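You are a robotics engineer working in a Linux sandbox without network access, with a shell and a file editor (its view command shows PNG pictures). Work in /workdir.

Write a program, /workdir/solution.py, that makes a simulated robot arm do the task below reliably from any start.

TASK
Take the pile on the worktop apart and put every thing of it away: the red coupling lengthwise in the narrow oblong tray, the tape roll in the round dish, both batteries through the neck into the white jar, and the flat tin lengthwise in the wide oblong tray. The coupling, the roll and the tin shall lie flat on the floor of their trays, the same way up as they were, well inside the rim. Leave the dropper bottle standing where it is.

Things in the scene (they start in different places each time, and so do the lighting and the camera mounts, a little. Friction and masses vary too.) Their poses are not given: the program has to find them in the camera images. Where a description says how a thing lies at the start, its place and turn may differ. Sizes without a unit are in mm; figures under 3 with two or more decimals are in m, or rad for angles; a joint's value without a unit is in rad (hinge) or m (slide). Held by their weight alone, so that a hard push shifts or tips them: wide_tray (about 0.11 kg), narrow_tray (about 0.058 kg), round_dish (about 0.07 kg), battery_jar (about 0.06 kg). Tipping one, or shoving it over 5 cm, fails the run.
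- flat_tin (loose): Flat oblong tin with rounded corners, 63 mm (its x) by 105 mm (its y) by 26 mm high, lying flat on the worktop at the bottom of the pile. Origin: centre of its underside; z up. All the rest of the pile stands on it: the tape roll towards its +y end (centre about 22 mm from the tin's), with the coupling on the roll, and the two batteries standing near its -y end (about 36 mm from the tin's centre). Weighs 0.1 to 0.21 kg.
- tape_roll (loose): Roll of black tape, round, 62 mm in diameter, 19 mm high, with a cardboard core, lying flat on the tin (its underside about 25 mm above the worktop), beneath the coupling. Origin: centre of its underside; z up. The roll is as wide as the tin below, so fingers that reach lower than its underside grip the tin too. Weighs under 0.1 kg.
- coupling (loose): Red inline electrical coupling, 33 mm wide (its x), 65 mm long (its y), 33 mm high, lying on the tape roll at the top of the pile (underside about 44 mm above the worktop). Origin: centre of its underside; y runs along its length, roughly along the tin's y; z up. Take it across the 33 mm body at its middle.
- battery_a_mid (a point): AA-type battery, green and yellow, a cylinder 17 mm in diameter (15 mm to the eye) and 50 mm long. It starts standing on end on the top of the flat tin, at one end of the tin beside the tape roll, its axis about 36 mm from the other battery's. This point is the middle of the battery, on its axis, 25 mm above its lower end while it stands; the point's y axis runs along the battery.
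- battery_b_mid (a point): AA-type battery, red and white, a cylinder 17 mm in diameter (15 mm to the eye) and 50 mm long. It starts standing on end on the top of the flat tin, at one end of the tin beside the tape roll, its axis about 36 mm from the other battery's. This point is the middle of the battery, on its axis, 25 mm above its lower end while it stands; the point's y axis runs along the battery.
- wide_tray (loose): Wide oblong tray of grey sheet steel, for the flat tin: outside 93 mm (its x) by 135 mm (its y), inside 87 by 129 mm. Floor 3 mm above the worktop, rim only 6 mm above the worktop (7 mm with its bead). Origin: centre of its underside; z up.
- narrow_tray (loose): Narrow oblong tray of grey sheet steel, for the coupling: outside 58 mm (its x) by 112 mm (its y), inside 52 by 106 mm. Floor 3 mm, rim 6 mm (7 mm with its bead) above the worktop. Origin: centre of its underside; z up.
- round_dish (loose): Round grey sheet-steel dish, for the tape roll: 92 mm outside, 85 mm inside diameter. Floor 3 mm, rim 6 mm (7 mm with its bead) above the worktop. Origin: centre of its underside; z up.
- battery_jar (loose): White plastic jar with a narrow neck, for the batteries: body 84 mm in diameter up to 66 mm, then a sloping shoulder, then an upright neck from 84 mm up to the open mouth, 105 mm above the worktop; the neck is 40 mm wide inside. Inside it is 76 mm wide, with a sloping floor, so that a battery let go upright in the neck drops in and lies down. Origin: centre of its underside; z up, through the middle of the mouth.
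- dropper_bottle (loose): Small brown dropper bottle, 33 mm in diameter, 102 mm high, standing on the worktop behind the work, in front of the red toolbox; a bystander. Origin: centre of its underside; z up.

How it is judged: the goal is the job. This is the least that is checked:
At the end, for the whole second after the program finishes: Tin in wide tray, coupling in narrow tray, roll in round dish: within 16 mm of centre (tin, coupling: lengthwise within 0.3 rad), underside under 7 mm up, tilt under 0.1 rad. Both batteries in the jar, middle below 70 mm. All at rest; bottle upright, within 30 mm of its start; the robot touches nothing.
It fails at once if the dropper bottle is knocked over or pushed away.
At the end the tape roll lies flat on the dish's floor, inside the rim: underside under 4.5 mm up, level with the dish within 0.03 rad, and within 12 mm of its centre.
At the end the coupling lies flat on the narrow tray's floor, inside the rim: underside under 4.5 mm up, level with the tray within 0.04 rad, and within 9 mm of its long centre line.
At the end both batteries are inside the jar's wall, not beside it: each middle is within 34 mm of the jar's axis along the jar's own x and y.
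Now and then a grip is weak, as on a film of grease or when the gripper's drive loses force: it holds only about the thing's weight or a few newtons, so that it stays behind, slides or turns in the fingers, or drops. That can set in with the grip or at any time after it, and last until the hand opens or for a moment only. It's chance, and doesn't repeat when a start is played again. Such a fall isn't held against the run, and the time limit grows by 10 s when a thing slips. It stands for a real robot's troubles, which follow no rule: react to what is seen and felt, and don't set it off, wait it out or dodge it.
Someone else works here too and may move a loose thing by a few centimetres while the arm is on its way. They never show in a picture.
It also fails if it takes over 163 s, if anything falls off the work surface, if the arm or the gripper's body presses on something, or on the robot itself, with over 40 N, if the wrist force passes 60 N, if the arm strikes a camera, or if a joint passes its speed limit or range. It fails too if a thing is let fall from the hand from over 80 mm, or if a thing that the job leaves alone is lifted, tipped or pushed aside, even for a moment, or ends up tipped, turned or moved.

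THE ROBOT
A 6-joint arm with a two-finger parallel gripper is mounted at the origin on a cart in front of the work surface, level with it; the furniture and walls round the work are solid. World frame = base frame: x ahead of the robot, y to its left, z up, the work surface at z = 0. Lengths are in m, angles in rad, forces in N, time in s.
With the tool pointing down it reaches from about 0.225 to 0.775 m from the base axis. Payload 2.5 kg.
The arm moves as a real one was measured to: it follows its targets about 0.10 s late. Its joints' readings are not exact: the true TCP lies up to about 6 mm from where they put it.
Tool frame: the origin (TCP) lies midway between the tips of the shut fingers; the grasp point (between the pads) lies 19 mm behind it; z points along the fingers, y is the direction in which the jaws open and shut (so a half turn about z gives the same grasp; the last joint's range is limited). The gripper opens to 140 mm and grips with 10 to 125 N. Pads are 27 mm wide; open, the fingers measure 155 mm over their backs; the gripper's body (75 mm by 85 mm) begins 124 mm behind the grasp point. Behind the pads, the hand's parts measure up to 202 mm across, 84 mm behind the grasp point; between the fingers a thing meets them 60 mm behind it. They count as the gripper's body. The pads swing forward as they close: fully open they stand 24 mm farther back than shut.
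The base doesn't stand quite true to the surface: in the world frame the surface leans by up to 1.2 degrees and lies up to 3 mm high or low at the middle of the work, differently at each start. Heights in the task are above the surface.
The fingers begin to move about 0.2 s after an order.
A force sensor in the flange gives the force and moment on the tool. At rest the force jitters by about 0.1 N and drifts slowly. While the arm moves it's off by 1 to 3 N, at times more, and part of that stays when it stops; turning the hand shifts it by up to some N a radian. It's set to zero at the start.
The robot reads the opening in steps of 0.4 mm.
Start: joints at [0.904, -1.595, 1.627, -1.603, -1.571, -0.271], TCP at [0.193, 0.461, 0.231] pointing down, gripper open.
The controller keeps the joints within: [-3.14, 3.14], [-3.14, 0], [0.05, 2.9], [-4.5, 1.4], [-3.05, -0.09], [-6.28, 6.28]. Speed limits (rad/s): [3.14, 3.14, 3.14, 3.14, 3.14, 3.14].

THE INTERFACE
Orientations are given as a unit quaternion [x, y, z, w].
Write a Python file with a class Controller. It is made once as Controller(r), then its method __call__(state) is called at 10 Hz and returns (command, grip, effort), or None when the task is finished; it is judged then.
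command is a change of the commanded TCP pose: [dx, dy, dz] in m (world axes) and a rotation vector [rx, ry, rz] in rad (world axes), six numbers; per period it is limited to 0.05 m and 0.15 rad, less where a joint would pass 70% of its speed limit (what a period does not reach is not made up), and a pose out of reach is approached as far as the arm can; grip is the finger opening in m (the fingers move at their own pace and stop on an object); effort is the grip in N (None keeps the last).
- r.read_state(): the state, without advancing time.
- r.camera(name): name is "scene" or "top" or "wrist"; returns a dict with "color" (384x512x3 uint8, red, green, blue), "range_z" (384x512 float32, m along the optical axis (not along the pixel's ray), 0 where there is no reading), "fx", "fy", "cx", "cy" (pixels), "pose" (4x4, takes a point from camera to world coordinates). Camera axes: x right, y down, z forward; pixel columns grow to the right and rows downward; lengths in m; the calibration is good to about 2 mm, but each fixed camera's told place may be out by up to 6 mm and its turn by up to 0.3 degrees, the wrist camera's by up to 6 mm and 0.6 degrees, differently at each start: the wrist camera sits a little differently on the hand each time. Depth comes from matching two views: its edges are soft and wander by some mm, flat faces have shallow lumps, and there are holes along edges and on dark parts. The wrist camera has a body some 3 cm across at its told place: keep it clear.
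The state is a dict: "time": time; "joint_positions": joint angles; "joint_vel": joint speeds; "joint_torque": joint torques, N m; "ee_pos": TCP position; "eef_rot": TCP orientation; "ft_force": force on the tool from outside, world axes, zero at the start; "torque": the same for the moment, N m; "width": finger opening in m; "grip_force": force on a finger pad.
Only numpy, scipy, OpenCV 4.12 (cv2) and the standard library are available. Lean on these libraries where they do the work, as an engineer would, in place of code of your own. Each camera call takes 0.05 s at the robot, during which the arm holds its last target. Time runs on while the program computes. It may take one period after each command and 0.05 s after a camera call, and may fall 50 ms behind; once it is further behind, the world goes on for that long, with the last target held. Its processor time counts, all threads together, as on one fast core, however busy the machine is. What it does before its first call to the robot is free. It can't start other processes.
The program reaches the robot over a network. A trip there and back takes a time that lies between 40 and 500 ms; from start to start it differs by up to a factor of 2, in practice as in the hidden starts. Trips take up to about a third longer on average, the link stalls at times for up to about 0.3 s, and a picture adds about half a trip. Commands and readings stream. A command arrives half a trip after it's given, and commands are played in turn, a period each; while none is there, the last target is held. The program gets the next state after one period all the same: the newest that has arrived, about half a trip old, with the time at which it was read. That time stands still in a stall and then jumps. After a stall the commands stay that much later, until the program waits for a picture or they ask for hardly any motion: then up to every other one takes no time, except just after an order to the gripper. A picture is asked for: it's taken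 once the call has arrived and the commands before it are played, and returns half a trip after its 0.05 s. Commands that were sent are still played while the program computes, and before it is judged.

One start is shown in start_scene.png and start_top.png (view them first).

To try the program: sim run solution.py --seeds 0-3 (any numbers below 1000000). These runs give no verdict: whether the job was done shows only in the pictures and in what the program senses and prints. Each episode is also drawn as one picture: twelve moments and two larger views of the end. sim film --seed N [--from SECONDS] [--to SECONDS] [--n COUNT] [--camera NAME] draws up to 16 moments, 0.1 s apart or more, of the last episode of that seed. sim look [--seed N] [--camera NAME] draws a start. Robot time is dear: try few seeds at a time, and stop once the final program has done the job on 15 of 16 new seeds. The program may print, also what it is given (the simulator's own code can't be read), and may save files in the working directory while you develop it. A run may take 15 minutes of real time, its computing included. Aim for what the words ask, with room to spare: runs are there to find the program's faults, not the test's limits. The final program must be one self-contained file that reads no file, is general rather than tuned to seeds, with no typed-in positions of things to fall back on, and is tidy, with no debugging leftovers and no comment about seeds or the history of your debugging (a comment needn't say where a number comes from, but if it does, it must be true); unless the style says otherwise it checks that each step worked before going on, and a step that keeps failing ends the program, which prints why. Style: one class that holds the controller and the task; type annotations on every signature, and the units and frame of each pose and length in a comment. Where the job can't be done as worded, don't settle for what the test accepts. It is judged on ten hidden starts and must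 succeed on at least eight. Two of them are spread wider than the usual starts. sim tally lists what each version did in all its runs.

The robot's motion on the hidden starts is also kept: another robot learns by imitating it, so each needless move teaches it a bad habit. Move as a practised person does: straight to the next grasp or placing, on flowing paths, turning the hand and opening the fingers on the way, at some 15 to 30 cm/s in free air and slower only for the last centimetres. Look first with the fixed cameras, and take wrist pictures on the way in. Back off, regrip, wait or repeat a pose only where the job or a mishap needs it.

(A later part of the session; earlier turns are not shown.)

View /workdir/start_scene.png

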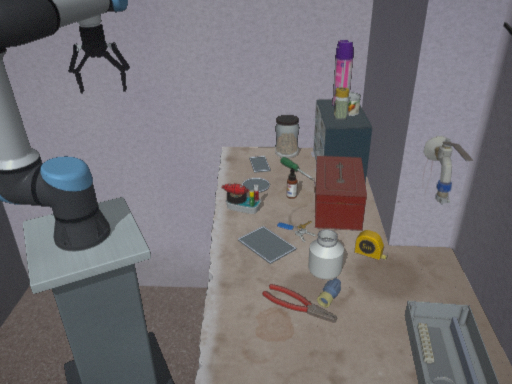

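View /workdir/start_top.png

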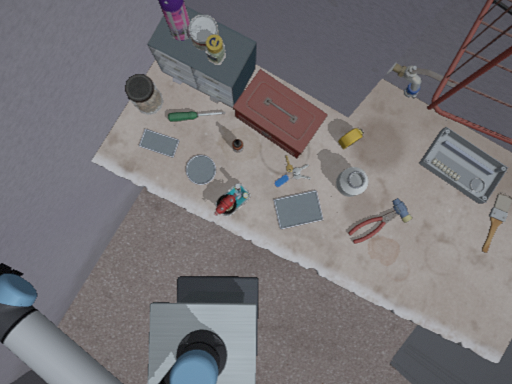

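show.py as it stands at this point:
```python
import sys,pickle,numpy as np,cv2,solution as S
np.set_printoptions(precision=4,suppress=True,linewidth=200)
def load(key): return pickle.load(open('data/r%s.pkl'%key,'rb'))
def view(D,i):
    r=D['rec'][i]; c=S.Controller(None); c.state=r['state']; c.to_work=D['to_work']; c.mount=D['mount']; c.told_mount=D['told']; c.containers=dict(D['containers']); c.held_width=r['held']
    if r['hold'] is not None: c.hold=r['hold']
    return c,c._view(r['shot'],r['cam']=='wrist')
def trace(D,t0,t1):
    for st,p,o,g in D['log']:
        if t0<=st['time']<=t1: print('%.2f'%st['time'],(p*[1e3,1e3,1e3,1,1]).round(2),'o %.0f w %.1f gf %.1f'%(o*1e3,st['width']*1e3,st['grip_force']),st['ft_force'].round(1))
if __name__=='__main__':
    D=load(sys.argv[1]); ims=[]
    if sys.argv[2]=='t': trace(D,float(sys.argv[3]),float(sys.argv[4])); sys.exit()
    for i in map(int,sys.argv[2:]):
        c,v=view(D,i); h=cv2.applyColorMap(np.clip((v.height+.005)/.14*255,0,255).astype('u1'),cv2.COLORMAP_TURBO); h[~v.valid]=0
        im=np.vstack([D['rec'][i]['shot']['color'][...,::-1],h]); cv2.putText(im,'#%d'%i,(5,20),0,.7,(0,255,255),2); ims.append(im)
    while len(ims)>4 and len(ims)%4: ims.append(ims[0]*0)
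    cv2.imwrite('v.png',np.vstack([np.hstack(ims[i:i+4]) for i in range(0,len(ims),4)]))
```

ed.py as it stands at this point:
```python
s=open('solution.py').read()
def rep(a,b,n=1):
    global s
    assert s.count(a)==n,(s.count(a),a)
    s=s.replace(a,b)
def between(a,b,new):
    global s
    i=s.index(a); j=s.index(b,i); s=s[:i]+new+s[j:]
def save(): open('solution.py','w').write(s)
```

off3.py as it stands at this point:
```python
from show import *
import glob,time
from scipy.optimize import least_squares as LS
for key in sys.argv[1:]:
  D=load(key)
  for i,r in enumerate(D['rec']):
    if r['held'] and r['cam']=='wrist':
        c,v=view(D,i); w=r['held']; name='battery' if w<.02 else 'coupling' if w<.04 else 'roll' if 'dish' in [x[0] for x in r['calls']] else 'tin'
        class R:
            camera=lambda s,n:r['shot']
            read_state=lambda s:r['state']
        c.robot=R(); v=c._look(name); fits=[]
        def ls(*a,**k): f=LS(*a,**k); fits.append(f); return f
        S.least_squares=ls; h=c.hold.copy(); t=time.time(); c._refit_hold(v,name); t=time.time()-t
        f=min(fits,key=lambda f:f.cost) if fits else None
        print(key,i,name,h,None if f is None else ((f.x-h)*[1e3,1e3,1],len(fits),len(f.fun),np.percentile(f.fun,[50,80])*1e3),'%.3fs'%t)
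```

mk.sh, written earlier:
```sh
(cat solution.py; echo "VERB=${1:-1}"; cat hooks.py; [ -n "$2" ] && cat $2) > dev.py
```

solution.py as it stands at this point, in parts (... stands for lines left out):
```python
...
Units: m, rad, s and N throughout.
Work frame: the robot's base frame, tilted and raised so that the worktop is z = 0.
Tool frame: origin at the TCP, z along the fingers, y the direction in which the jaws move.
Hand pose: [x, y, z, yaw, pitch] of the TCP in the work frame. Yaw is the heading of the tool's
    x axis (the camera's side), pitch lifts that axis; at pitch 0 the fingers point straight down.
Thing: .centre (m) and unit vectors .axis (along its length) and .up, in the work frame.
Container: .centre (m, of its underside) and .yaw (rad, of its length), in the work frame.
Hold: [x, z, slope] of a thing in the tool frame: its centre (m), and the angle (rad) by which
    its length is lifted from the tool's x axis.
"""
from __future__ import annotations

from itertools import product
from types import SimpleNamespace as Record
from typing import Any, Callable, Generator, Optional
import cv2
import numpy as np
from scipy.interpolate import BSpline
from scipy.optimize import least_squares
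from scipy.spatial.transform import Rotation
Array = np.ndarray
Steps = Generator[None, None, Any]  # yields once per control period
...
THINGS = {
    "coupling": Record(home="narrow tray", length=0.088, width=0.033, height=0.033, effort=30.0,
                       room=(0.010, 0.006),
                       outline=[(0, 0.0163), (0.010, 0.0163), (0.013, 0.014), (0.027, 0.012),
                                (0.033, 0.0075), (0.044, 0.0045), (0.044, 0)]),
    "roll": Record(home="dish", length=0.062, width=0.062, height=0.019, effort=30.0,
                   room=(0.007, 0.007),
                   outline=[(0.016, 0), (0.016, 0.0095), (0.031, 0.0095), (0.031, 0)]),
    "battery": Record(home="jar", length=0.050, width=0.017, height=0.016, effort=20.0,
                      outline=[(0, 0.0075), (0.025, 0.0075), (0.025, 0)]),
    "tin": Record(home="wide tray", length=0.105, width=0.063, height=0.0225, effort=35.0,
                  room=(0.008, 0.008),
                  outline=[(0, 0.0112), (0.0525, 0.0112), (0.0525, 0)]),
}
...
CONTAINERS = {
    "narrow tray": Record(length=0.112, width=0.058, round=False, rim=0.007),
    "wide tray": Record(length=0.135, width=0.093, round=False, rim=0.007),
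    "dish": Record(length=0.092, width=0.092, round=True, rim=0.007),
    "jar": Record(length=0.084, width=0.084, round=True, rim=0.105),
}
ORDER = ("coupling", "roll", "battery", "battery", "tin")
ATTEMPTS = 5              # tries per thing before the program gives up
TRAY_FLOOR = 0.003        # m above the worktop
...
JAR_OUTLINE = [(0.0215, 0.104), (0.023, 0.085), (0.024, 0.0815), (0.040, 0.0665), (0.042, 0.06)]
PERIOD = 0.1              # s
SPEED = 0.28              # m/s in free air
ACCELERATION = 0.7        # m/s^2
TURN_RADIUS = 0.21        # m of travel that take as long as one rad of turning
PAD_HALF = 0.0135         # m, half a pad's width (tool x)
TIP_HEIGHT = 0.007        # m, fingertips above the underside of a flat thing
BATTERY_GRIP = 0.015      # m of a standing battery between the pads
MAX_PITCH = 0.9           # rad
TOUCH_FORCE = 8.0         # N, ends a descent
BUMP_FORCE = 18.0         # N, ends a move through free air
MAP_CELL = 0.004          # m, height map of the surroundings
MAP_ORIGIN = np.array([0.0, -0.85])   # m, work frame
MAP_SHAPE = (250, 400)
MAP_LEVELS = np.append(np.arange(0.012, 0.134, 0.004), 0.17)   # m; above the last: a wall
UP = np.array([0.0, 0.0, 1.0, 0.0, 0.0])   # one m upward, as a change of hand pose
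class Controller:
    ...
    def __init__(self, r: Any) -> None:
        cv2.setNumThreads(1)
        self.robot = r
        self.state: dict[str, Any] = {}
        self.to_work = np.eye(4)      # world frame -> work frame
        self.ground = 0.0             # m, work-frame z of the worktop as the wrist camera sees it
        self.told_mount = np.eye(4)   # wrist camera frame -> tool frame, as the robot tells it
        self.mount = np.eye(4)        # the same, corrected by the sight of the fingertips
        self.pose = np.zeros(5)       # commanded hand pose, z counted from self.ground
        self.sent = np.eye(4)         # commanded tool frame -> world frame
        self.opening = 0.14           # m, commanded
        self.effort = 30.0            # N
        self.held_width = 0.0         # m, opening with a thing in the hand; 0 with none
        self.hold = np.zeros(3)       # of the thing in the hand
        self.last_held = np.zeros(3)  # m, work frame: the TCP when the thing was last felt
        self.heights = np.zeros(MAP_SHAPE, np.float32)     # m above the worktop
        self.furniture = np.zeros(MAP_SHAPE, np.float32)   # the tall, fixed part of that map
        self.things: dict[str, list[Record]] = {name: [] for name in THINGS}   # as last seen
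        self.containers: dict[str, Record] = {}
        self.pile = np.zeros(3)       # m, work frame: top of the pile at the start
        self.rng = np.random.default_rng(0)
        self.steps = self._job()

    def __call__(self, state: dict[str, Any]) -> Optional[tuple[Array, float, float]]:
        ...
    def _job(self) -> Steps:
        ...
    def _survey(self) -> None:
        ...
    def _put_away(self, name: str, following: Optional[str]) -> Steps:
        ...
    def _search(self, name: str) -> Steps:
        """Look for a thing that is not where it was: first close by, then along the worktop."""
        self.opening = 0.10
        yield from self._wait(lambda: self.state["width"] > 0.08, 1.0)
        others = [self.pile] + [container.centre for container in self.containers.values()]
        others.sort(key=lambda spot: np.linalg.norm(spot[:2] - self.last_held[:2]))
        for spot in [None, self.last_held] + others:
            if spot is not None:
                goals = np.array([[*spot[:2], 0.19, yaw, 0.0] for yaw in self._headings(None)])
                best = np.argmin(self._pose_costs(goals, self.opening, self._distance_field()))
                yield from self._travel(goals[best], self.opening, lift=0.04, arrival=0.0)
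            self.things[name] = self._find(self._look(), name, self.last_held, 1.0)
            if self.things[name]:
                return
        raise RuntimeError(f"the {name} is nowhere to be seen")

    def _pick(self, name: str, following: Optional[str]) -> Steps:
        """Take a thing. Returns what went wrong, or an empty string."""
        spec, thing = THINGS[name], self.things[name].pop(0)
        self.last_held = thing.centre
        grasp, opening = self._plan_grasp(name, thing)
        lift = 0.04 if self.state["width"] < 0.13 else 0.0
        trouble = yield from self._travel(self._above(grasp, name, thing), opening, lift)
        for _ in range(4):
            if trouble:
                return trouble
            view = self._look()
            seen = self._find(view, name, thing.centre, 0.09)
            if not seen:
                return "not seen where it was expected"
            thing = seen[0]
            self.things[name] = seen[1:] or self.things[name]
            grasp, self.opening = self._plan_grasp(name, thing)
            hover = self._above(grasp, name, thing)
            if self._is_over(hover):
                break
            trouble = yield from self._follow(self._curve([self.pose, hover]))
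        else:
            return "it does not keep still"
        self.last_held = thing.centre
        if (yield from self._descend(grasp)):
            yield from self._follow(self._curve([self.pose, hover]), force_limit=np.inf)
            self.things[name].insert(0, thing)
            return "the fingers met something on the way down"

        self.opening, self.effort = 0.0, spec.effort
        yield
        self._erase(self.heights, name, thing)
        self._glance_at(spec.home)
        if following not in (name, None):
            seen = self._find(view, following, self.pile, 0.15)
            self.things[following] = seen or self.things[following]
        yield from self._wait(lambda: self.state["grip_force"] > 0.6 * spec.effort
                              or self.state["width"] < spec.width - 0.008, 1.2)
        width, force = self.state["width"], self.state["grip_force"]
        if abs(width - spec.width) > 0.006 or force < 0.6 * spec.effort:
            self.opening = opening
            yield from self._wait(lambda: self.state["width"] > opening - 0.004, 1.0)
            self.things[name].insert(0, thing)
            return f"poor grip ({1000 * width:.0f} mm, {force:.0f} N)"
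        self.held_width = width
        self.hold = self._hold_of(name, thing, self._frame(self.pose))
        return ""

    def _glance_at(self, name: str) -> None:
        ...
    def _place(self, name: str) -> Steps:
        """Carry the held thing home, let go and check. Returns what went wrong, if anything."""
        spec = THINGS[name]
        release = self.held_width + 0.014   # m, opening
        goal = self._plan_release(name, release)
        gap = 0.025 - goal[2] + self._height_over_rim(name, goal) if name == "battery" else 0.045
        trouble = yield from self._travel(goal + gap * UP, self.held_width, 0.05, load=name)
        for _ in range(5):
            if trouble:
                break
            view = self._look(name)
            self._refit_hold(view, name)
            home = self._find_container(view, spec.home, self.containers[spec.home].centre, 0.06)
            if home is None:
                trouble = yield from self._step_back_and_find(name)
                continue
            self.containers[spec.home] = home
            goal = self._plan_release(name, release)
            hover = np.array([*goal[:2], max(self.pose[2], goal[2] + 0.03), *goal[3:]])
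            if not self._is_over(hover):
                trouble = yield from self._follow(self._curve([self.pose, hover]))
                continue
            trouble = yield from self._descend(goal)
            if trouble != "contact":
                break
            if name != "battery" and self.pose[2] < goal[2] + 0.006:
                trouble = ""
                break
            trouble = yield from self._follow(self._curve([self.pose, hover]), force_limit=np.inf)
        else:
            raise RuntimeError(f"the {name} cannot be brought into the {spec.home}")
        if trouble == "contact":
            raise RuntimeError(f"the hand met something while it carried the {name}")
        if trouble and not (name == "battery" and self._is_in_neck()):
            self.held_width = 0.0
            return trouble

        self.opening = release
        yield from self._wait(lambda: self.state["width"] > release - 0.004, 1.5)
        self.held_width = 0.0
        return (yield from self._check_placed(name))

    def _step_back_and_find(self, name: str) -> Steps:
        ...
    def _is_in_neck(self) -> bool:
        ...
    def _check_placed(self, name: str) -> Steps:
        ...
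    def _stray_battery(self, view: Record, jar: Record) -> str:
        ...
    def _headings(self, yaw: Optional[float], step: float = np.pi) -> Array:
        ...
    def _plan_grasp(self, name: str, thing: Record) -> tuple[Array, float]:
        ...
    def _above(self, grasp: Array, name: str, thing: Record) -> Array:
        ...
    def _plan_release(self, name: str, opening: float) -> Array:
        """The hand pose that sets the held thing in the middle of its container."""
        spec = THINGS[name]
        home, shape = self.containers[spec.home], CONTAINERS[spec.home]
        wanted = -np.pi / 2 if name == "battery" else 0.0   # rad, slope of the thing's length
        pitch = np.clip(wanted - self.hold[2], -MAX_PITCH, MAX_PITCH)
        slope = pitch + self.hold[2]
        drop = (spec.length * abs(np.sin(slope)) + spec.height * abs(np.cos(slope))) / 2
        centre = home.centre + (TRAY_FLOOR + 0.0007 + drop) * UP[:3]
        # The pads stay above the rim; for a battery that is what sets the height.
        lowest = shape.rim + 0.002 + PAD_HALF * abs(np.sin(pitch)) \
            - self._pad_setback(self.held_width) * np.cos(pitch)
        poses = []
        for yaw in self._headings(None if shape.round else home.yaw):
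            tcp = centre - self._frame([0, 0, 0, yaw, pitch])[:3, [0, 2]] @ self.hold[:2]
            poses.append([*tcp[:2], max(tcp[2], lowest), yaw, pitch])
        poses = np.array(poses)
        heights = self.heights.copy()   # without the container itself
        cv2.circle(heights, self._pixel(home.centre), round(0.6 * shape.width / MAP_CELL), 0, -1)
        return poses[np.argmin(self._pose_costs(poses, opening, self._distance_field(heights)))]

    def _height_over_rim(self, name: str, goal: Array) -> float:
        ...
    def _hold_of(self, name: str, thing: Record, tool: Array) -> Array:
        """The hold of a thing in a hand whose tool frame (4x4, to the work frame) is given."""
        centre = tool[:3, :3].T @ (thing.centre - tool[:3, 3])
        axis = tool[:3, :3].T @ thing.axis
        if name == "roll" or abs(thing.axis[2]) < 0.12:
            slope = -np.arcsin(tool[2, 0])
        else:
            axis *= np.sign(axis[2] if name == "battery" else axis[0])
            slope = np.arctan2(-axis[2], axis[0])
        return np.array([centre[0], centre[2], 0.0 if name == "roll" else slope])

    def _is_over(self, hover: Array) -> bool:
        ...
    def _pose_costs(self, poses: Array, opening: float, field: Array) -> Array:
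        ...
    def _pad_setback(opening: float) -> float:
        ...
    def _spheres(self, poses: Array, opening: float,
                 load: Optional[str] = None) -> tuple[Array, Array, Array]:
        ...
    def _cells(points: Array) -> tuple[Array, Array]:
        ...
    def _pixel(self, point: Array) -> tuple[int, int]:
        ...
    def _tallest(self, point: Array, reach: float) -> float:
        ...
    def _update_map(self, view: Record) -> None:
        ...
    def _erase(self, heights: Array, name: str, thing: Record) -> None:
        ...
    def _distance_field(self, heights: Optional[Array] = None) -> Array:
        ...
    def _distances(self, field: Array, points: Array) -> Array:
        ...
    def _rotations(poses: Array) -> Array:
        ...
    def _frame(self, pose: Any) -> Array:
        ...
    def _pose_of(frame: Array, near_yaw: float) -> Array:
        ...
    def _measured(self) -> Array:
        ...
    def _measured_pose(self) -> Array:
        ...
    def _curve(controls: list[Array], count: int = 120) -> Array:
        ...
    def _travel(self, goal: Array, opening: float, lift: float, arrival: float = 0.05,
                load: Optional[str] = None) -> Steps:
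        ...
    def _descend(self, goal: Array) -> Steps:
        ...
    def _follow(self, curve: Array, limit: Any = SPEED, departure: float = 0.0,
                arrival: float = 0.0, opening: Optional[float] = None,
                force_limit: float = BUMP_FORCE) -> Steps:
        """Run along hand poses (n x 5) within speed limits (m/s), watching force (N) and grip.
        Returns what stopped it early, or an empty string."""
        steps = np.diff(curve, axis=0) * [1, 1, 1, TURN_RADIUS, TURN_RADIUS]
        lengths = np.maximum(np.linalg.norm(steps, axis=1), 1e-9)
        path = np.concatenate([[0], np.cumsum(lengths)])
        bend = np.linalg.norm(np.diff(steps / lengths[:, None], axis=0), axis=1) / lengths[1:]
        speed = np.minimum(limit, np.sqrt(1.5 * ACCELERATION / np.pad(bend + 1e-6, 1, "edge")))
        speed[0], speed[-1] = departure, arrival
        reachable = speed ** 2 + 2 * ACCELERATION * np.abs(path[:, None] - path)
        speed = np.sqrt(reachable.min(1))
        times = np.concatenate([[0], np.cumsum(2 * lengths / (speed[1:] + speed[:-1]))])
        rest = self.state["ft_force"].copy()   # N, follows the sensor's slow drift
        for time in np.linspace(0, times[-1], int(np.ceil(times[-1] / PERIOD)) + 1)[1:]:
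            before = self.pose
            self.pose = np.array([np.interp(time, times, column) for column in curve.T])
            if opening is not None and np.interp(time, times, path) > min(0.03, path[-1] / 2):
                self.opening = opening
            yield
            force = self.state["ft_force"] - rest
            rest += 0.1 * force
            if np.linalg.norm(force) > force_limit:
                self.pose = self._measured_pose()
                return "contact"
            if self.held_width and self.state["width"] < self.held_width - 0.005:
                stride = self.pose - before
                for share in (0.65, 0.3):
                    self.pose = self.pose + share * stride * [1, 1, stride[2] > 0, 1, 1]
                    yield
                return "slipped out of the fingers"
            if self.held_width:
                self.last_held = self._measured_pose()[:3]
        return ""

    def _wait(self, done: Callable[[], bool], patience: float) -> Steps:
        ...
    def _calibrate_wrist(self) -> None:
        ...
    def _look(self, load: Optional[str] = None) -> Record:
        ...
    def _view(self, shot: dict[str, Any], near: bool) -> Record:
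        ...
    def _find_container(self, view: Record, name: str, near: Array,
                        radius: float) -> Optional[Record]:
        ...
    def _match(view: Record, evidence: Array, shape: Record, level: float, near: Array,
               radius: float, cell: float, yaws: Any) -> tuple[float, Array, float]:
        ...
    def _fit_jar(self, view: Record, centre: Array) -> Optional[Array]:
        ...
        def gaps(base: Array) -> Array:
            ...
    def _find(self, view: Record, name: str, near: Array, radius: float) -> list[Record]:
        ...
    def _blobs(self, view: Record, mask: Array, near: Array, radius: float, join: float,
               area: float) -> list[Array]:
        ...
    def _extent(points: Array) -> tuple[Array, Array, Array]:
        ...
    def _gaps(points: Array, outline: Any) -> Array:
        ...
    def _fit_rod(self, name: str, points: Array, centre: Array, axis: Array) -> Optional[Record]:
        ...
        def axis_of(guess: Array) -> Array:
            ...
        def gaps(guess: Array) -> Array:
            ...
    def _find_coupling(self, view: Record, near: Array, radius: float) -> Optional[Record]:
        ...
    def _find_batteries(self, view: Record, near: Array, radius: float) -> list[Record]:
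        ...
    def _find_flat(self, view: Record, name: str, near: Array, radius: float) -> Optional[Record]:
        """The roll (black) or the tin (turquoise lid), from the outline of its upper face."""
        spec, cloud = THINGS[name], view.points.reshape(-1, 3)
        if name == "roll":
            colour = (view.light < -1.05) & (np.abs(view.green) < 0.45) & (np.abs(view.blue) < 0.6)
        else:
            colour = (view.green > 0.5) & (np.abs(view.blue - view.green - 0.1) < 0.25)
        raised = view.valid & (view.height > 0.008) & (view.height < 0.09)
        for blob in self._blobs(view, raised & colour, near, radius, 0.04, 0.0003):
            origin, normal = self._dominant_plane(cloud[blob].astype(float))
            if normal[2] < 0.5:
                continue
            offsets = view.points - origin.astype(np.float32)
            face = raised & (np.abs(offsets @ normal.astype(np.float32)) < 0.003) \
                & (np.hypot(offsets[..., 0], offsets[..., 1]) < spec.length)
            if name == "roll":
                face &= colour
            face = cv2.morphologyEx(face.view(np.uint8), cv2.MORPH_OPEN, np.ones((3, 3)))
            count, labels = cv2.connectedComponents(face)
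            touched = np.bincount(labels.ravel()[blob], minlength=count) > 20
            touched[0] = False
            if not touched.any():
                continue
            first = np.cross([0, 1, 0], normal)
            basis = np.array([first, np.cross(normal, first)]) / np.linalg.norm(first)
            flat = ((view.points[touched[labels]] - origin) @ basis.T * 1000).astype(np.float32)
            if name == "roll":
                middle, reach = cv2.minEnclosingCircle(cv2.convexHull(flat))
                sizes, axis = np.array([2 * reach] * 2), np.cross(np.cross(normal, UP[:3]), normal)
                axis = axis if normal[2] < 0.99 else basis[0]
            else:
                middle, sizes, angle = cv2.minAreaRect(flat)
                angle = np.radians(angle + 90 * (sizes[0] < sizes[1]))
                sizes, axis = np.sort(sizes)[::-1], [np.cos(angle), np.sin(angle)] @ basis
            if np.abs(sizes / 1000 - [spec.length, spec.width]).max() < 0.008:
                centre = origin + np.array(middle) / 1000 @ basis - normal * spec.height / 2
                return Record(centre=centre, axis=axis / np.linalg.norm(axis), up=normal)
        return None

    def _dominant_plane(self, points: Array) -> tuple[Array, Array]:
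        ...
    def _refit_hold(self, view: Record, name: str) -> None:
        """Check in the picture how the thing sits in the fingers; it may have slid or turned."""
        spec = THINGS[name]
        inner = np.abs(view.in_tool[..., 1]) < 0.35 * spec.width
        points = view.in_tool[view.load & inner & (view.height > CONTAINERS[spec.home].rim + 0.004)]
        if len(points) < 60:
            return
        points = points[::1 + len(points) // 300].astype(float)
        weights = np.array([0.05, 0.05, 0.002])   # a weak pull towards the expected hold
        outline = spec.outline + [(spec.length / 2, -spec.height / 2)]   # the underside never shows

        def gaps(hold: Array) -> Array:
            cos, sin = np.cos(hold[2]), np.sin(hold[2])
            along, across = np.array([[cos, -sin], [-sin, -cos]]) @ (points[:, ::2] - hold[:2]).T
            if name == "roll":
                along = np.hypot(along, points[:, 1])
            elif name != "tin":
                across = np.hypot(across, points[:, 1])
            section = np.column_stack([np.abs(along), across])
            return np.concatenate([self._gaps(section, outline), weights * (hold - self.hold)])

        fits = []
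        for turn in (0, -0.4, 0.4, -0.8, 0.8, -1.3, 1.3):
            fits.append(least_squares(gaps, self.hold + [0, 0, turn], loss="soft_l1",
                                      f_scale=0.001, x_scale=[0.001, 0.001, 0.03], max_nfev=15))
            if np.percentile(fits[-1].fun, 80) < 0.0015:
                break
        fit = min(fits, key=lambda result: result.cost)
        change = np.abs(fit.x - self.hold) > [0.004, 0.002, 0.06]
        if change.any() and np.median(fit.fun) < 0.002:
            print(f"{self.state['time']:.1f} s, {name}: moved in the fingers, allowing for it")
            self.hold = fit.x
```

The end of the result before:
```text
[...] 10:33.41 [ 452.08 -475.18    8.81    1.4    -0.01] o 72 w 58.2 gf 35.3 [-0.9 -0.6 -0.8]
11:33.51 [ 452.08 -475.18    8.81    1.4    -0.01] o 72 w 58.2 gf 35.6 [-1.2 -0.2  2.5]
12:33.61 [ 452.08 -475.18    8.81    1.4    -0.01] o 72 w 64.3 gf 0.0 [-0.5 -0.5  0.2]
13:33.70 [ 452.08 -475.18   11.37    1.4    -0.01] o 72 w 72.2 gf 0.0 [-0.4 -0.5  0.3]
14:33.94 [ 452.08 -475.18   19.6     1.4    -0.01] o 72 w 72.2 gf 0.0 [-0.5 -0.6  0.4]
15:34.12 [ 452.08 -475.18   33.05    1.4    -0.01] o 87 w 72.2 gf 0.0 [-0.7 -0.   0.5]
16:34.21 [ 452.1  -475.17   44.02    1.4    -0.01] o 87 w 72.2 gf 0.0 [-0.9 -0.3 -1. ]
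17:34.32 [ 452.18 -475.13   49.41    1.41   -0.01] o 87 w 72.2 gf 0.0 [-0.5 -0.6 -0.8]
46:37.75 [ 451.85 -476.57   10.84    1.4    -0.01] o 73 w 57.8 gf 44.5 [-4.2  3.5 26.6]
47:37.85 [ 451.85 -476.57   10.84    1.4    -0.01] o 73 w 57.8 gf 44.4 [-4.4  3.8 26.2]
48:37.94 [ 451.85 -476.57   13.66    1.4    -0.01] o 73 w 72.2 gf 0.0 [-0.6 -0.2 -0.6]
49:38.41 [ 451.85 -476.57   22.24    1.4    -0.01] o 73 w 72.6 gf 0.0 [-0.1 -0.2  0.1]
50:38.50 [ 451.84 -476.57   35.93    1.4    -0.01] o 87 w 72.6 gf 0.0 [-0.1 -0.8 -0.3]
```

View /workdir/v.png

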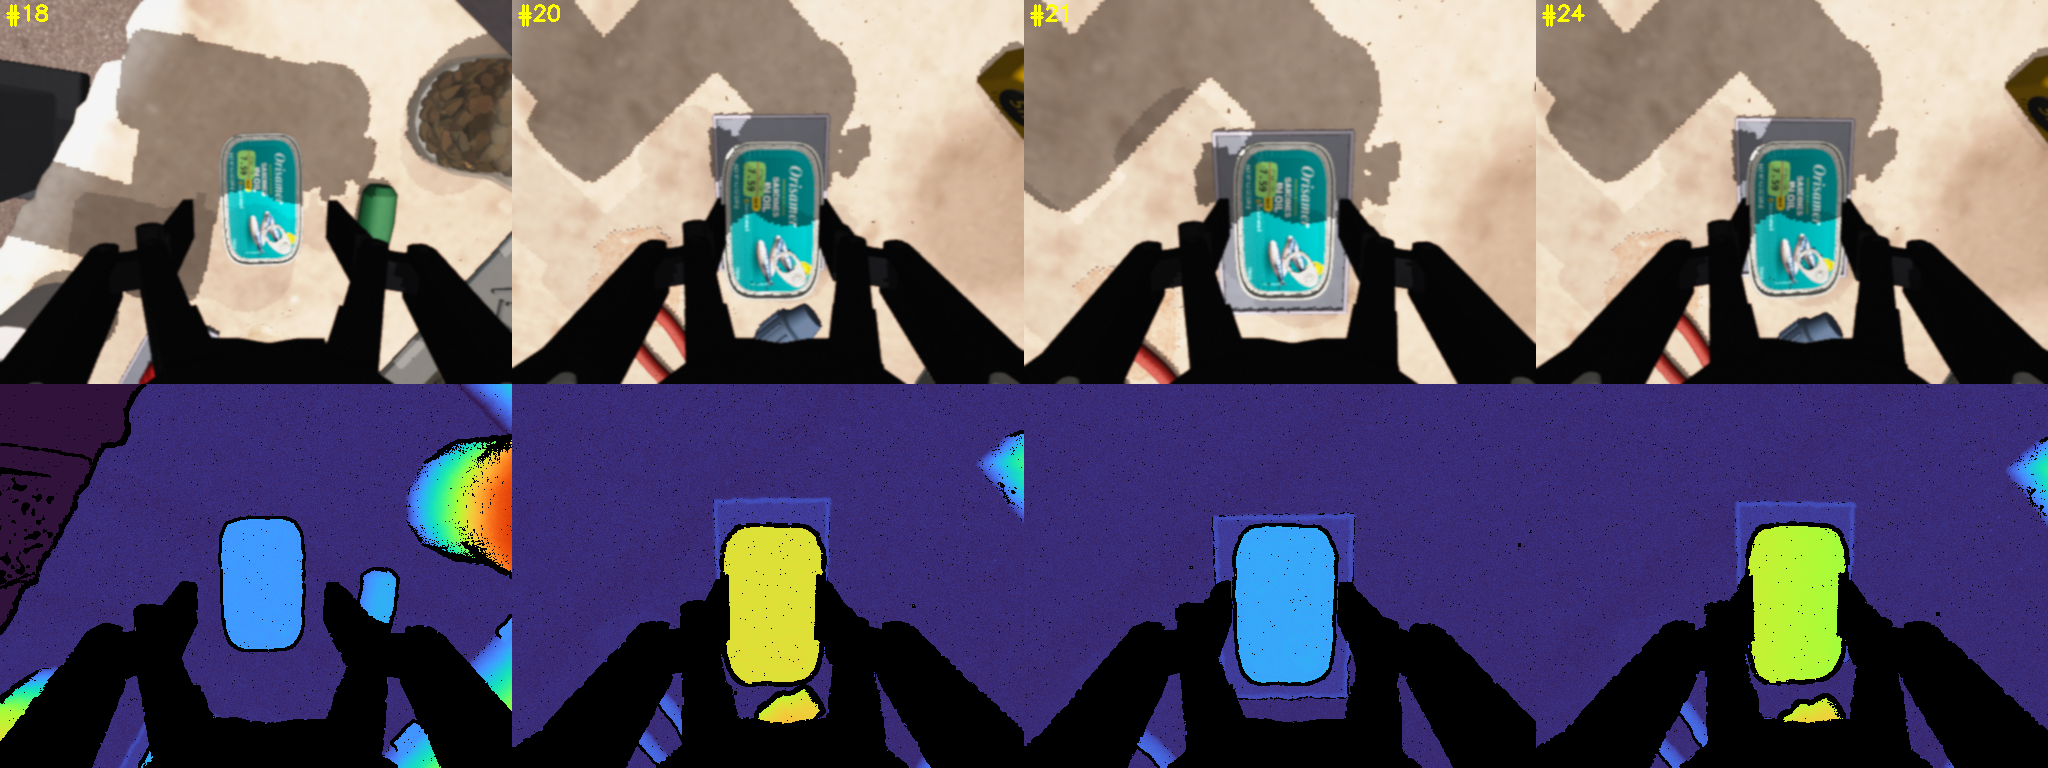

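```bash
cd /workdir; python3 show.py 359231 t 34.6 38; cat > off6.py <<'E'
from show import *
import glob
for f in glob.glob('data/r*.pkl'):
    D=load(f[6:12]); print(f,sorted(set(round(r['held']*1e3,1) for r in D['rec'])))
for key,t in (('363465',2.6),('356065',2.3),('367226',4.0),('375016',6.4)):
    D=load(key); st=min(D['log'],key=lambda l:abs(l[0]['time']-t))[0]; d=st['ee_pos']-D['containers']['wide tray'].centre; print(key,d,np.linalg.norm(d))
E
python3 off6.py
```

```text
34.77 [ 451.86 -475.25   31.98    1.4     0.  ] o 87 w 86.9 gf 0.0 [-0.7 -0.5 -0.3]
34.88 [ 451.82 -475.26   22.53    1.4     0.  ] o 87 w 86.9 gf 0.0 [-0.4 -0.6  1.3]
34.98 [ 451.82 -475.26   16.06    1.4     0.  ] o 87 w 86.9 gf 0.0 [-0.4  0.6  0.2]
35.08 [ 451.82 -475.26   11.63    1.4     0.  ] o 87 w 86.9 gf 0.0 [-0.5 -0.6 -0.6]
35.17 [ 451.82 -475.26    8.6     1.4     0.  ] o 87 w 86.9 gf 0.0 [-0.1 -0.3 -0.3]
35.27 [ 451.82 -475.26    7.01    1.4     0.  ] o 87 w 86.9 gf 0.0 [-0.4 -0.8 -0. ]
35.38 [ 451.82 -475.26    7.01    1.4     0.  ] o 0 w 86.9 gf 0.0 [-0.9 -0.2  0.3]
35.48 [ 451.82 -475.26    7.01    1.4     0.  ] o 0 w 86.9 gf 0.0 [-0.1 -0.4  0.2]
35.70 [ 451.82 -475.26    7.01    1.4     0.  ] o 0 w 73.0 gf 0.0 [-0.5 -0.5  0.5]
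35.81 [ 451.82 -475.26   10.4     1.4     0.  ] o 0 w 58.6 gf 35.7 [-0.4 -0.5  3.2]
35.89 [ 451.82 -475.26   20.2     1.4     0.  ] o 0 w 58.6 gf 35.7 [-0.7 -0.5  3.4]
36.01 [ 451.82 -475.33   36.28    1.4     0.  ] o 0 w 58.6 gf 35.3 [-0.3 -0.6 -2.5]
36.11 [ 451.82 -475.69   49.64    1.4     0.  ] o 0 w 58.6 gf 35.3 [ 0.  -0.3 -3.3]
36.21 [ 451.81 -477.08   56.03    1.4     0.  ] o 0 w 58.6 gf 35.3 [-0.2 -0.8 -1.6]
36.31 [ 451.81 -481.8    55.16    1.42    0.  ] o 0 w 58.6 gf 35.4 [-0.1  0.4 -0.7]
36.40 [ 451.8  -485.2    52.22    1.43    0.  ] o 0 w 57.8 gf 41.9 [ 0.7  0.5 -1.6]
36.51 [ 451.83 -480.48   47.17    1.42   -0.01] o 0 w 57.8 gf 41.7 [-0.5 -0.4 -1. ]
36.85 [ 451.84 -477.35   35.88    1.41   -0.01] o 0 w 57.8 gf 41.6 [-0.5 -1.1 -0.8]
36.95 [ 451.85 -476.72   26.45    1.4    -0.01] o 0 w 57.8 gf 41.7 [-0.8 -0.9 -0.3]
37.05 [ 451.85 -476.6    19.96    1.4    -0.01] o 0 w 57.8 gf 41.6 [-0.7 -0.6 -0.7]
37.15 [ 451.85 -476.57   15.52    1.4    -0.01] o 0 w 57.8 gf 41.6 [-0.6 -0.8 -2.1]
37.19 [ 451.85 -476.57   12.47    1.4    -0.01] o 0 w 57.8 gf 41.6 [-0.7 -0.6 -0.9]
37.19 [ 451.85 -476.57   10.84    1.4    -0.01] o 0 w 57.8 gf 41.6 [-0.7 -0.6 -0.9]
37.44 [ 451.85 -476.57   10.84    1.4    -0.01] o 73 w 57.8 gf 41.6 [-0.8 -0.7 -1.1]
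37.55 [ 451.85 -476.57   10.84    1.4    -0.01] o 73 w 57.8 gf 41.6 [-0.3 -1.2 -0.7]
37.65 [ 451.85 -476.57   10.84    1.4    -0.01] o 73 w 57.8 gf 43.8 [-3.7  2.8 19.7]
37.75 [ 451.85 -476.57   10.84    1.4    -0.01] o 73 w 57.8 gf 44.5 [-4.2  3.5 26.6]
37.85 [ 451.85 -476.57   10.84    1.4    -0.01] o 73 w 57.8 gf 44.4 [-4.4  3.8 26.2]
37.94 [ 451.85 -476.57   13.66    1.4    -0.01] o 73 w 72.2 gf 0.0 [-0.6 -0.2 -0.6]
data/r370642.pkl [0.0, 15.1, 31.8, 57.8, 58.2]
data/r367226.pkl [0.0, 15.1, 31.8, 57.8, 58.2]
data/r363465.pkl [0.0, 15.1, 31.8, 57.8, 58.2]
data/r356065.pkl [0.0, 15.1, 31.8, 58.2]
data/r400329.pkl [0.0, 15.1, 31.8, 57.8, 58.2]
data/r386397.pkl [0.0, 15.1, 32.1, 57.8, 58.6]
data/r359231.pkl [0.0, 15.1, 31.8, 57.8, 58.2, 58.6]
data/r375016.pkl [0.0, 15.1, 31.8, 57.8, 58.6]
363465 [-0.1337  0.0308  0.1533] 0.20576775985439716
356065 [-0.1207  0.1534  0.1801] 0.2655948718210309
367226 [-0.124   0.0907  0.1036] 0.1852634382153403
375016 [-0.0498 -0.1435  0.0733] 0.16868868982264887
```

```bash
cd /workdir; python3 - <<'E'
from ed import *
rep("""Hold: [x, z, slope] of a thing in the tool frame: its centre (m), and the angle (rad) by which
    its length is lifted from the tool's x axis.""","""Hold: [x, z, slope, lean] of a thing in the tool frame: its centre (m), the angle (rad) by which
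    its length is lifted from the tool's x axis, and its tilt (rad) from one pad to the other.""")
rep("self.hold = np.zeros(3)","self.hold = np.zeros(4)")
rep('0.0 if name == "roll" else slope])','0.0 if name == "roll" else slope, 0.0])')
rep("spec.height * abs(np.cos(slope))) / 2","spec.height * abs(np.cos(slope))\n                + spec.width * abs(self.hold[3])) / 2")
between("        inner = np.abs(view.in_tool","        if len(points) < 60","""        aloft = view.load & (view.height > CONTAINERS[spec.home].rim + 0.004) \\
            & (np.abs(view.in_tool[..., 1]) < 0.35 * spec.width)
        _, labels = cv2.connectedComponents(aloft.view(np.uint8))
        points, labels = view.in_tool[aloft], labels[aloft]
        between_pads = (np.abs(points[:, 0]) < 0.025) & (points[:, 2] < 0.01)
        points = points[np.isin(labels, labels[between_pads])]   # not a tall neighbour
""")
rep("weights = np.array([0.05, 0.05, 0.002])","weights = np.array([0.05, 0.05, 0.002, 0.002])")
rep("""            if name == "roll":
                along = np.hypot(along, points[:, 1])
            elif name != "tin":
                across = np.hypot(across, points[:, 1])
""","""            if name == "roll":
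                along = np.hypot(along, points[:, 1])
            if name in ("roll", "tin"):
                across = across + hold[3] * points[:, 1]
            else:
                across = np.hypot(across, points[:, 1])
""")
rep("self.hold + [0, 0, turn]","self.hold + [0, 0, turn, 0]")
rep("x_scale=[0.001, 0.001, 0.03], max_nfev=15))","x_scale=[0.001, 0.001, 0.03, 0.03],\n                                      max_nfev=15))")
rep("fits[-1].fun, 80) < 0.0015","fits[-1].fun, 80) < 0.0018")
rep("> [0.004, 0.002, 0.06]","> [0.004, 0.0015, 0.07, 0.04]")
rep('self.state["width"] < spec.width - 0.008, 1.2)','self.state["width"] < spec.width - 0.01, 1.2)')
rep("if abs(width - spec.width) > 0.006 or","if not -0.01 < width - spec.width < 0.005 or")
rep("""                stride = self.pose - before
""","""                stride, self.opening = self.pose - before, self.held_width + 0.024
""")
rep('''        self.opening = 0.10
        yield from self._wait(lambda: self.state["width"] > 0.08, 1.0)
''','''        self.opening = max(0.06, THINGS[name].width + 0.024)
        yield from self._wait(lambda: self.state["width"] > self.opening - 0.005, 1.0)
''')
rep("release = self.held_width + 0.014","release = spec.width + 0.012")
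save()
E
sed -i 's/c.hold=r\[.hold.\]/c.hold=np.r_[r["hold"],0][:4]/' show.py; sed -i 's/\[1e3,1e3,1\]/[1e3,1e3,1,1]/' off3.py; python3 off3.py 359231 370642 | cut -c1-170
cat > drop.py <<'E'
_H=Controller
class Controller(_H):
    """test harness: lets go of chosen things in mid-carry"""
    def __init__(s,r):
        super().__init__(r); s.todo=dict(DROPS); s.cur=None; s.n=0; s.o=0
    def _place(s,name):
        s.cur=name; s.n=0
        out=yield from super()._place(name)
        s.cur=None; return out
    def __call__(s,st):
        out=super().__call__(st)
        if out is None: return out
        s.n+=1
        if s.cur in s.todo and s.n==s.todo[s.cur]: s.P('DROP',s.cur,s.pose); del s.todo[s.cur]; s.o=2; s.w=s.held_width+.012
        if s.o: s.o-=1; out=(out[0],s.w,out[2])
        return out
E
(echo "DROPS={'battery':5}"; cat drop.py) > d1.py; sh mk.sh 1 d1.py; sim run dev.py --seeds 10-11 | awk '/DROP/{p=1} /^seed/{p=0;print} p||/peaks|picture/'
```

```text
359231 4 coupling [ 0.     -0.0101 -0.      0.    ] (array([ 0.4047, -0.3017,  0.0165,  0.    ]), 1, 298, array([0.6033, 1.4097])) 0.011s
359231 8 roll [ 0.     -0.0058  0.      0.    ] (array([-1.8886,  0.0349, -0.0039,  0.0091]), 1, 287, array([0.4257, 0.8371])) 0.007s
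359231 12 battery [ 0.      0.0101 -1.5708  0.    ] (array([-0.8139, -0.3137,  0.0146,  0.    ]), 1, 299, array([0.4363, 0.7965])) 0.006s
359231 16 battery [ 0.      0.0101 -1.5708  0.    ] (array([-1.6005, -0.3982,  0.0049,  0.    ]), 1, 302, array([0.3793, 0.7621])) 0.005s
359231 20 tin [ 0.     -0.0061 -0.      0.    ] (array([ 2.1027, -0.0082,  0.0061,  0.0087]), 1, 301, array([0.4753, 0.9251])) 0.009s
36.6 s, tin: moved in the fingers, allowing for it
359231 24 tin [ 0.     -0.0077 -0.      0.    ] (array([0.0381, 3.9151, 0.0099, 0.1151]), 1, 304, array([0.3978, 0.8587])) 0.007s
359231 28 tin [ 0.     -0.0077 -0.      0.    ] (array([2.4681, 0.1549, 0.009 , 0.0004]), 1, 296, array([0.4562, 0.8547])) 0.006s
359231 32 tin [ 0.     -0.0077 -0.      0.    ] (array([-0.006 ,  0.1203,  0.0114, -0.0047]), 1, 297, array([0.4252, 0.8275])) 0.004s
359231 36 tin [ 0.     -0.0077 -0.      0.    ] (array([-0.1042,  0.1467,  0.0099,  0.0027]), 1, 298, array([0.4291, 0.8887])) 0.004s
370642 4 coupling [ 0.     -0.0101 -0.      0.    ] (array([-1.2884, -0.1946,  0.0493,  0.    ]), 1, 286, array([0.7196, 1.3778])) 0.013s
370642 8 roll [ 0.     -0.0058  0.      0.    ] (array([-9.3417, -3.021 , -0.1452,  0.0042]), 7, 300, array([2.9392, 6.1425])) 0.061s
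370642 9 roll [ 0.     -0.0058  0.      0.    ] (array([-9.6615, -7.3445, -0.2455, -0.1514]), 7, 301, array([3.0247, 6.4659])) 0.060s
370642 13 battery [ 0.      0.0101 -1.5708  0.    ] (array([-1.3163, -0.3802, -0.005 ,  0.    ]), 1, 171, array([0.3429, 0.6733])) 0.006s
370642 17 battery [ 0.      0.0101 -1.5708  0.    ] (array([-1.3219, -0.1758, -0.0082,  0.    ]), 1, 157, array([0.3909, 0.7311])) 0.005s
370642 21 tin [ 0.     -0.0061 -0.      0.    ] (array([-2.0295,  0.1117, -0.0075,  0.0039]), 1, 301, array([0.3712, 0.8575])) 0.009s
seed 10: ran (44.74 s, 0.56 s of it while the program computed)
  peaks (forces smoothed over 0.04 s; joint_speed as a share of its limit): {'wrist_N': 6.28, 'joint_speed': 0.39}
      [21.9] DROP battery [0.5927 0.1365 0.1299 1.5953 0.    ]
    22.7 s, battery: slipped out of the fingers
      [24.2] #12 battery [614.4 172.   50.7] d[ 0.9 -0.9 -0.2] axis[0. 0. 1.] tilt 0.000
      [24.2] descend [0.6135 0.173  0.0994 1.5953 0.    ] [0.6144 0.172  0.0607 1.5953 0.    ] open 0.041 ground -0.0111
      [25.1] #13 jar [601.2  21.2] d[ 1.2 -3.8] yaw 0.000 score 0.38
      [26.8] #14 hold [ 0.      0.0101 -1.5708  0.    ] [ 0.      0.0101 -1.5708  0.    ]
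      [26.8] #14 jar [602.3  26.9] d[2.3 1.9] yaw 0.000 score 0.57
      [26.8] descend [0.6    0.025  0.1645 1.5953 0.    ] [0.6023 0.0269 0.1071 1.5953 0.    ] open 0.0 ground -0.0106
      [29.0] #16 battery [548.5 107.    8. ] d[-53.8  80.1   8. ] axis[-0.55 -0.83 -0.01] tilt 0.006
      [30.8] #17 battery [551.3 106.8   7.8] d[ 2.8 -0.3 -0.2] axis[-0.56 -0.83  0.  ] tilt 0.003
      [30.8] descend [0.5448 0.1015 0.098  0.9845 0.9   ] [0.5475 0.1013 0.0131 0.972  0.9   ] open 0.031 ground -0.0082
      [32.0] #18 jar [604.9  24.5] d[ 2.6 -2.4] yaw 0.000 score 0.49
      [32.0] #18 tin [574.7 178.2  11.7] d[ 19.9 -14.5 -46.8] axis[-0.84  0.54  0.  ] tilt 0.002
      [34.4] #19 hold [-0.      0.0085 -0.9     0.    ] [-0.      0.0085 -0.9     0.    ]
      [34.4] #19 jar [604.2  27.6] d[1.9 0.7] yaw 0.000 score 0.58
      [34.4] descend [ 0.6027  0.0323  0.1645  1.4956 -0.6708] [ 0.6033  0.0329  0.1155  1.7574 -0.6708] open 0.0 ground -0.0111
      [37.9] #21 tin [573.2 175.7  11.8] d[-1.5 -2.5  0.1] axis[-0.84  0.54 -0.  ] tilt 0.003
      [37.9] descend [0.5747 0.1782 0.0478 2.575  0.    ] [0.5732 0.1757 0.0055 2.5696 0.    ] open 0.087 ground -0.0110
      [38.8] #22 wide tray [537.4 -98.8] d[0. 0.] yaw 1.284 score 0.82
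      [41.3] #23 hold [ 0.     -0.0062 -0.      0.    ] [ 0.     -0.0062 -0.      0.    ]
      [41.3] #23 wide tray [535.6 -97. ] d[-1.8  1.8] yaw 1.314 score 0.40
      [41.3] descend [ 0.5374 -0.0988  0.052   1.2844  0.    ] [ 0.5356 -0.097   0.0087  1.3144  0.    ] open 0.0 ground -0.0093
      [42.6] #24 tin [535.7 -96.9  14.6] d[ 0.1  0.1 14.6] axis[0.26 0.97 0.  ] tilt 0.000
      [42.6] #24 wide tray [535.6 -98.2] d[ 0.  -1.2] yaw 1.314 score 0.54
    Everything is put away.
    key 390340 cpu top [0.12 0.07 0.06 0.05 0.05 0.05 0.05 0.05] mount [ 3.1104  4.4591 -3.2006]
seed 11: ran (50.92 s, 0.69 s of it while the program computed)
  peaks (forces smoothed over 0.04 s; joint_speed as a share of its limit): {'wrist_N': 7.59, 'joint_speed': 0.46}
      [20.4] DROP battery [ 0.4387 -0.3052  0.1101  0.483   0.    ]
    21.2 s, battery: slipped out of the fingers
      [22.8] #15 battery [ 465.1 -345.8   50.6] d[-0.2 -0.7  0. ] axis[0. 0. 1.] tilt 0.000
      [22.8] descend [ 0.4653 -0.3451  0.0994  0.4115  0.    ] [ 0.4651 -0.3458  0.0607  0.4115  0.    ] open 0.041 ground -0.0050
      [23.7] #16 jar [597.4 218.8] d[0. 0.] yaw 0.000 score 0.60
      [26.8] #17 hold [ 0.      0.0101 -1.5708  0.    ] [ 0.      0.0101 -1.5708  0.    ]
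      [26.8] #17 jar [606.3 229.1] d[ 8.9 10.3] yaw 0.000 score 0.61
      [26.8] descend [0.5974 0.2188 0.165  0.1497 0.    ] [ 0.6063  0.2291  0.1071 -0.1121  0.    ] open 0.0 ground -0.0050
      [29.0] #19 battery NONE
      [29.9] #20 battery NONE
      [31.0] #21 battery NONE
      [32.9] #22 battery NONE
      [34.3] #23 battery [ 444.8 -217.3    7.8] d[-161.5 -446.4    7.8] axis[-0.08  1.    0.01] tilt 0.014
      [36.6] #24 battery [ 440.9 -216.6    7.9] d[-3.8  0.7  0. ] axis[-0.09  1.   -0.  ] tilt 0.004
      [36.6] descend [ 0.4442 -0.2107  0.05   -1.4869  0.9   ] [ 0.4404 -0.21    0.0131 -1.4842  0.9   ] open 0.041 ground -0.0050
      [37.6] #25 jar [597.5 219.1] d[ -8.8 -10. ] yaw 0.000 score 0.58
      [37.6] #25 tin [ 448.7 -308.    11.6] d[ -3.2 -24.2 -46.2] axis[ 0.19  0.98 -0.  ] tilt 0.006
      [40.5] #26 hold [ 0.      0.0085 -0.9     0.    ] [ 0.      0.0085 -0.9     0.    ]
      [40.5] #26 jar [607.2 229.8] d[0.9 0.7] yaw 0.000 score 0.56
      [40.5] descend [ 0.6067  0.2239  0.1605 -1.4842 -0.6708] [ 0.6077  0.2245  0.1155 -1.4842 -0.6708] open 0.0 ground -0.0039
      [44.6] #28 tin [ 450.4 -306.4   11.6] d[1.7 1.6 0. ] axis[ 0.16  0.99 -0.  ] tilt 0.002
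      [44.6] descend [ 0.4487 -0.308   0.0488 -1.7609  0.    ] [ 0.4504 -0.3064  0.0055 -1.7282  0.    ] open 0.087 ground -0.0049
      [45.6] #29 wide tray [443.8 -77.4] d[0. 0.] yaw 1.208 score 0.83
      [47.5] #30 hold [ 0.     -0.0061 -0.      0.    ] [ 0.     -0.0061 -0.      0.    ]
      [47.5] #30 wide tray [449.2 -73.2] d[5.4 4.2] yaw 1.178 score 0.35
      [47.5] descend [ 0.4438 -0.0774  0.0538 -1.9335  0.    ] [ 0.4492 -0.0732  0.0088 -1.9635  0.    ] open 0.0 ground -0.0048
      [48.8] #31 tin [448.9 -73.3  14.6] d[-0.3 -0.1 14.6] axis[ 0.39  0.92 -0.  ] tilt 0.003
      [48.8] #31 wide tray [448. -72.] d[-1.2  1.2] yaw 1.208 score 0.53
    Everything is put away.
    key 349025 cpu top [0.12 0.07 0.06 0.06 0.05 0.05 0.05 0.05] mount [ 4.4451 -1.93   -2.658 ]
seed 10 drawn, picture: /workdir/pics/film_26_10.png
seed 10 drawn, picture: /workdir/pics/film_26_10.png
seed 11 drawn, picture: /workdir/pics/film_26_11.png
seed 11 drawn, picture: /workdir/pics/film_26_11.png
```

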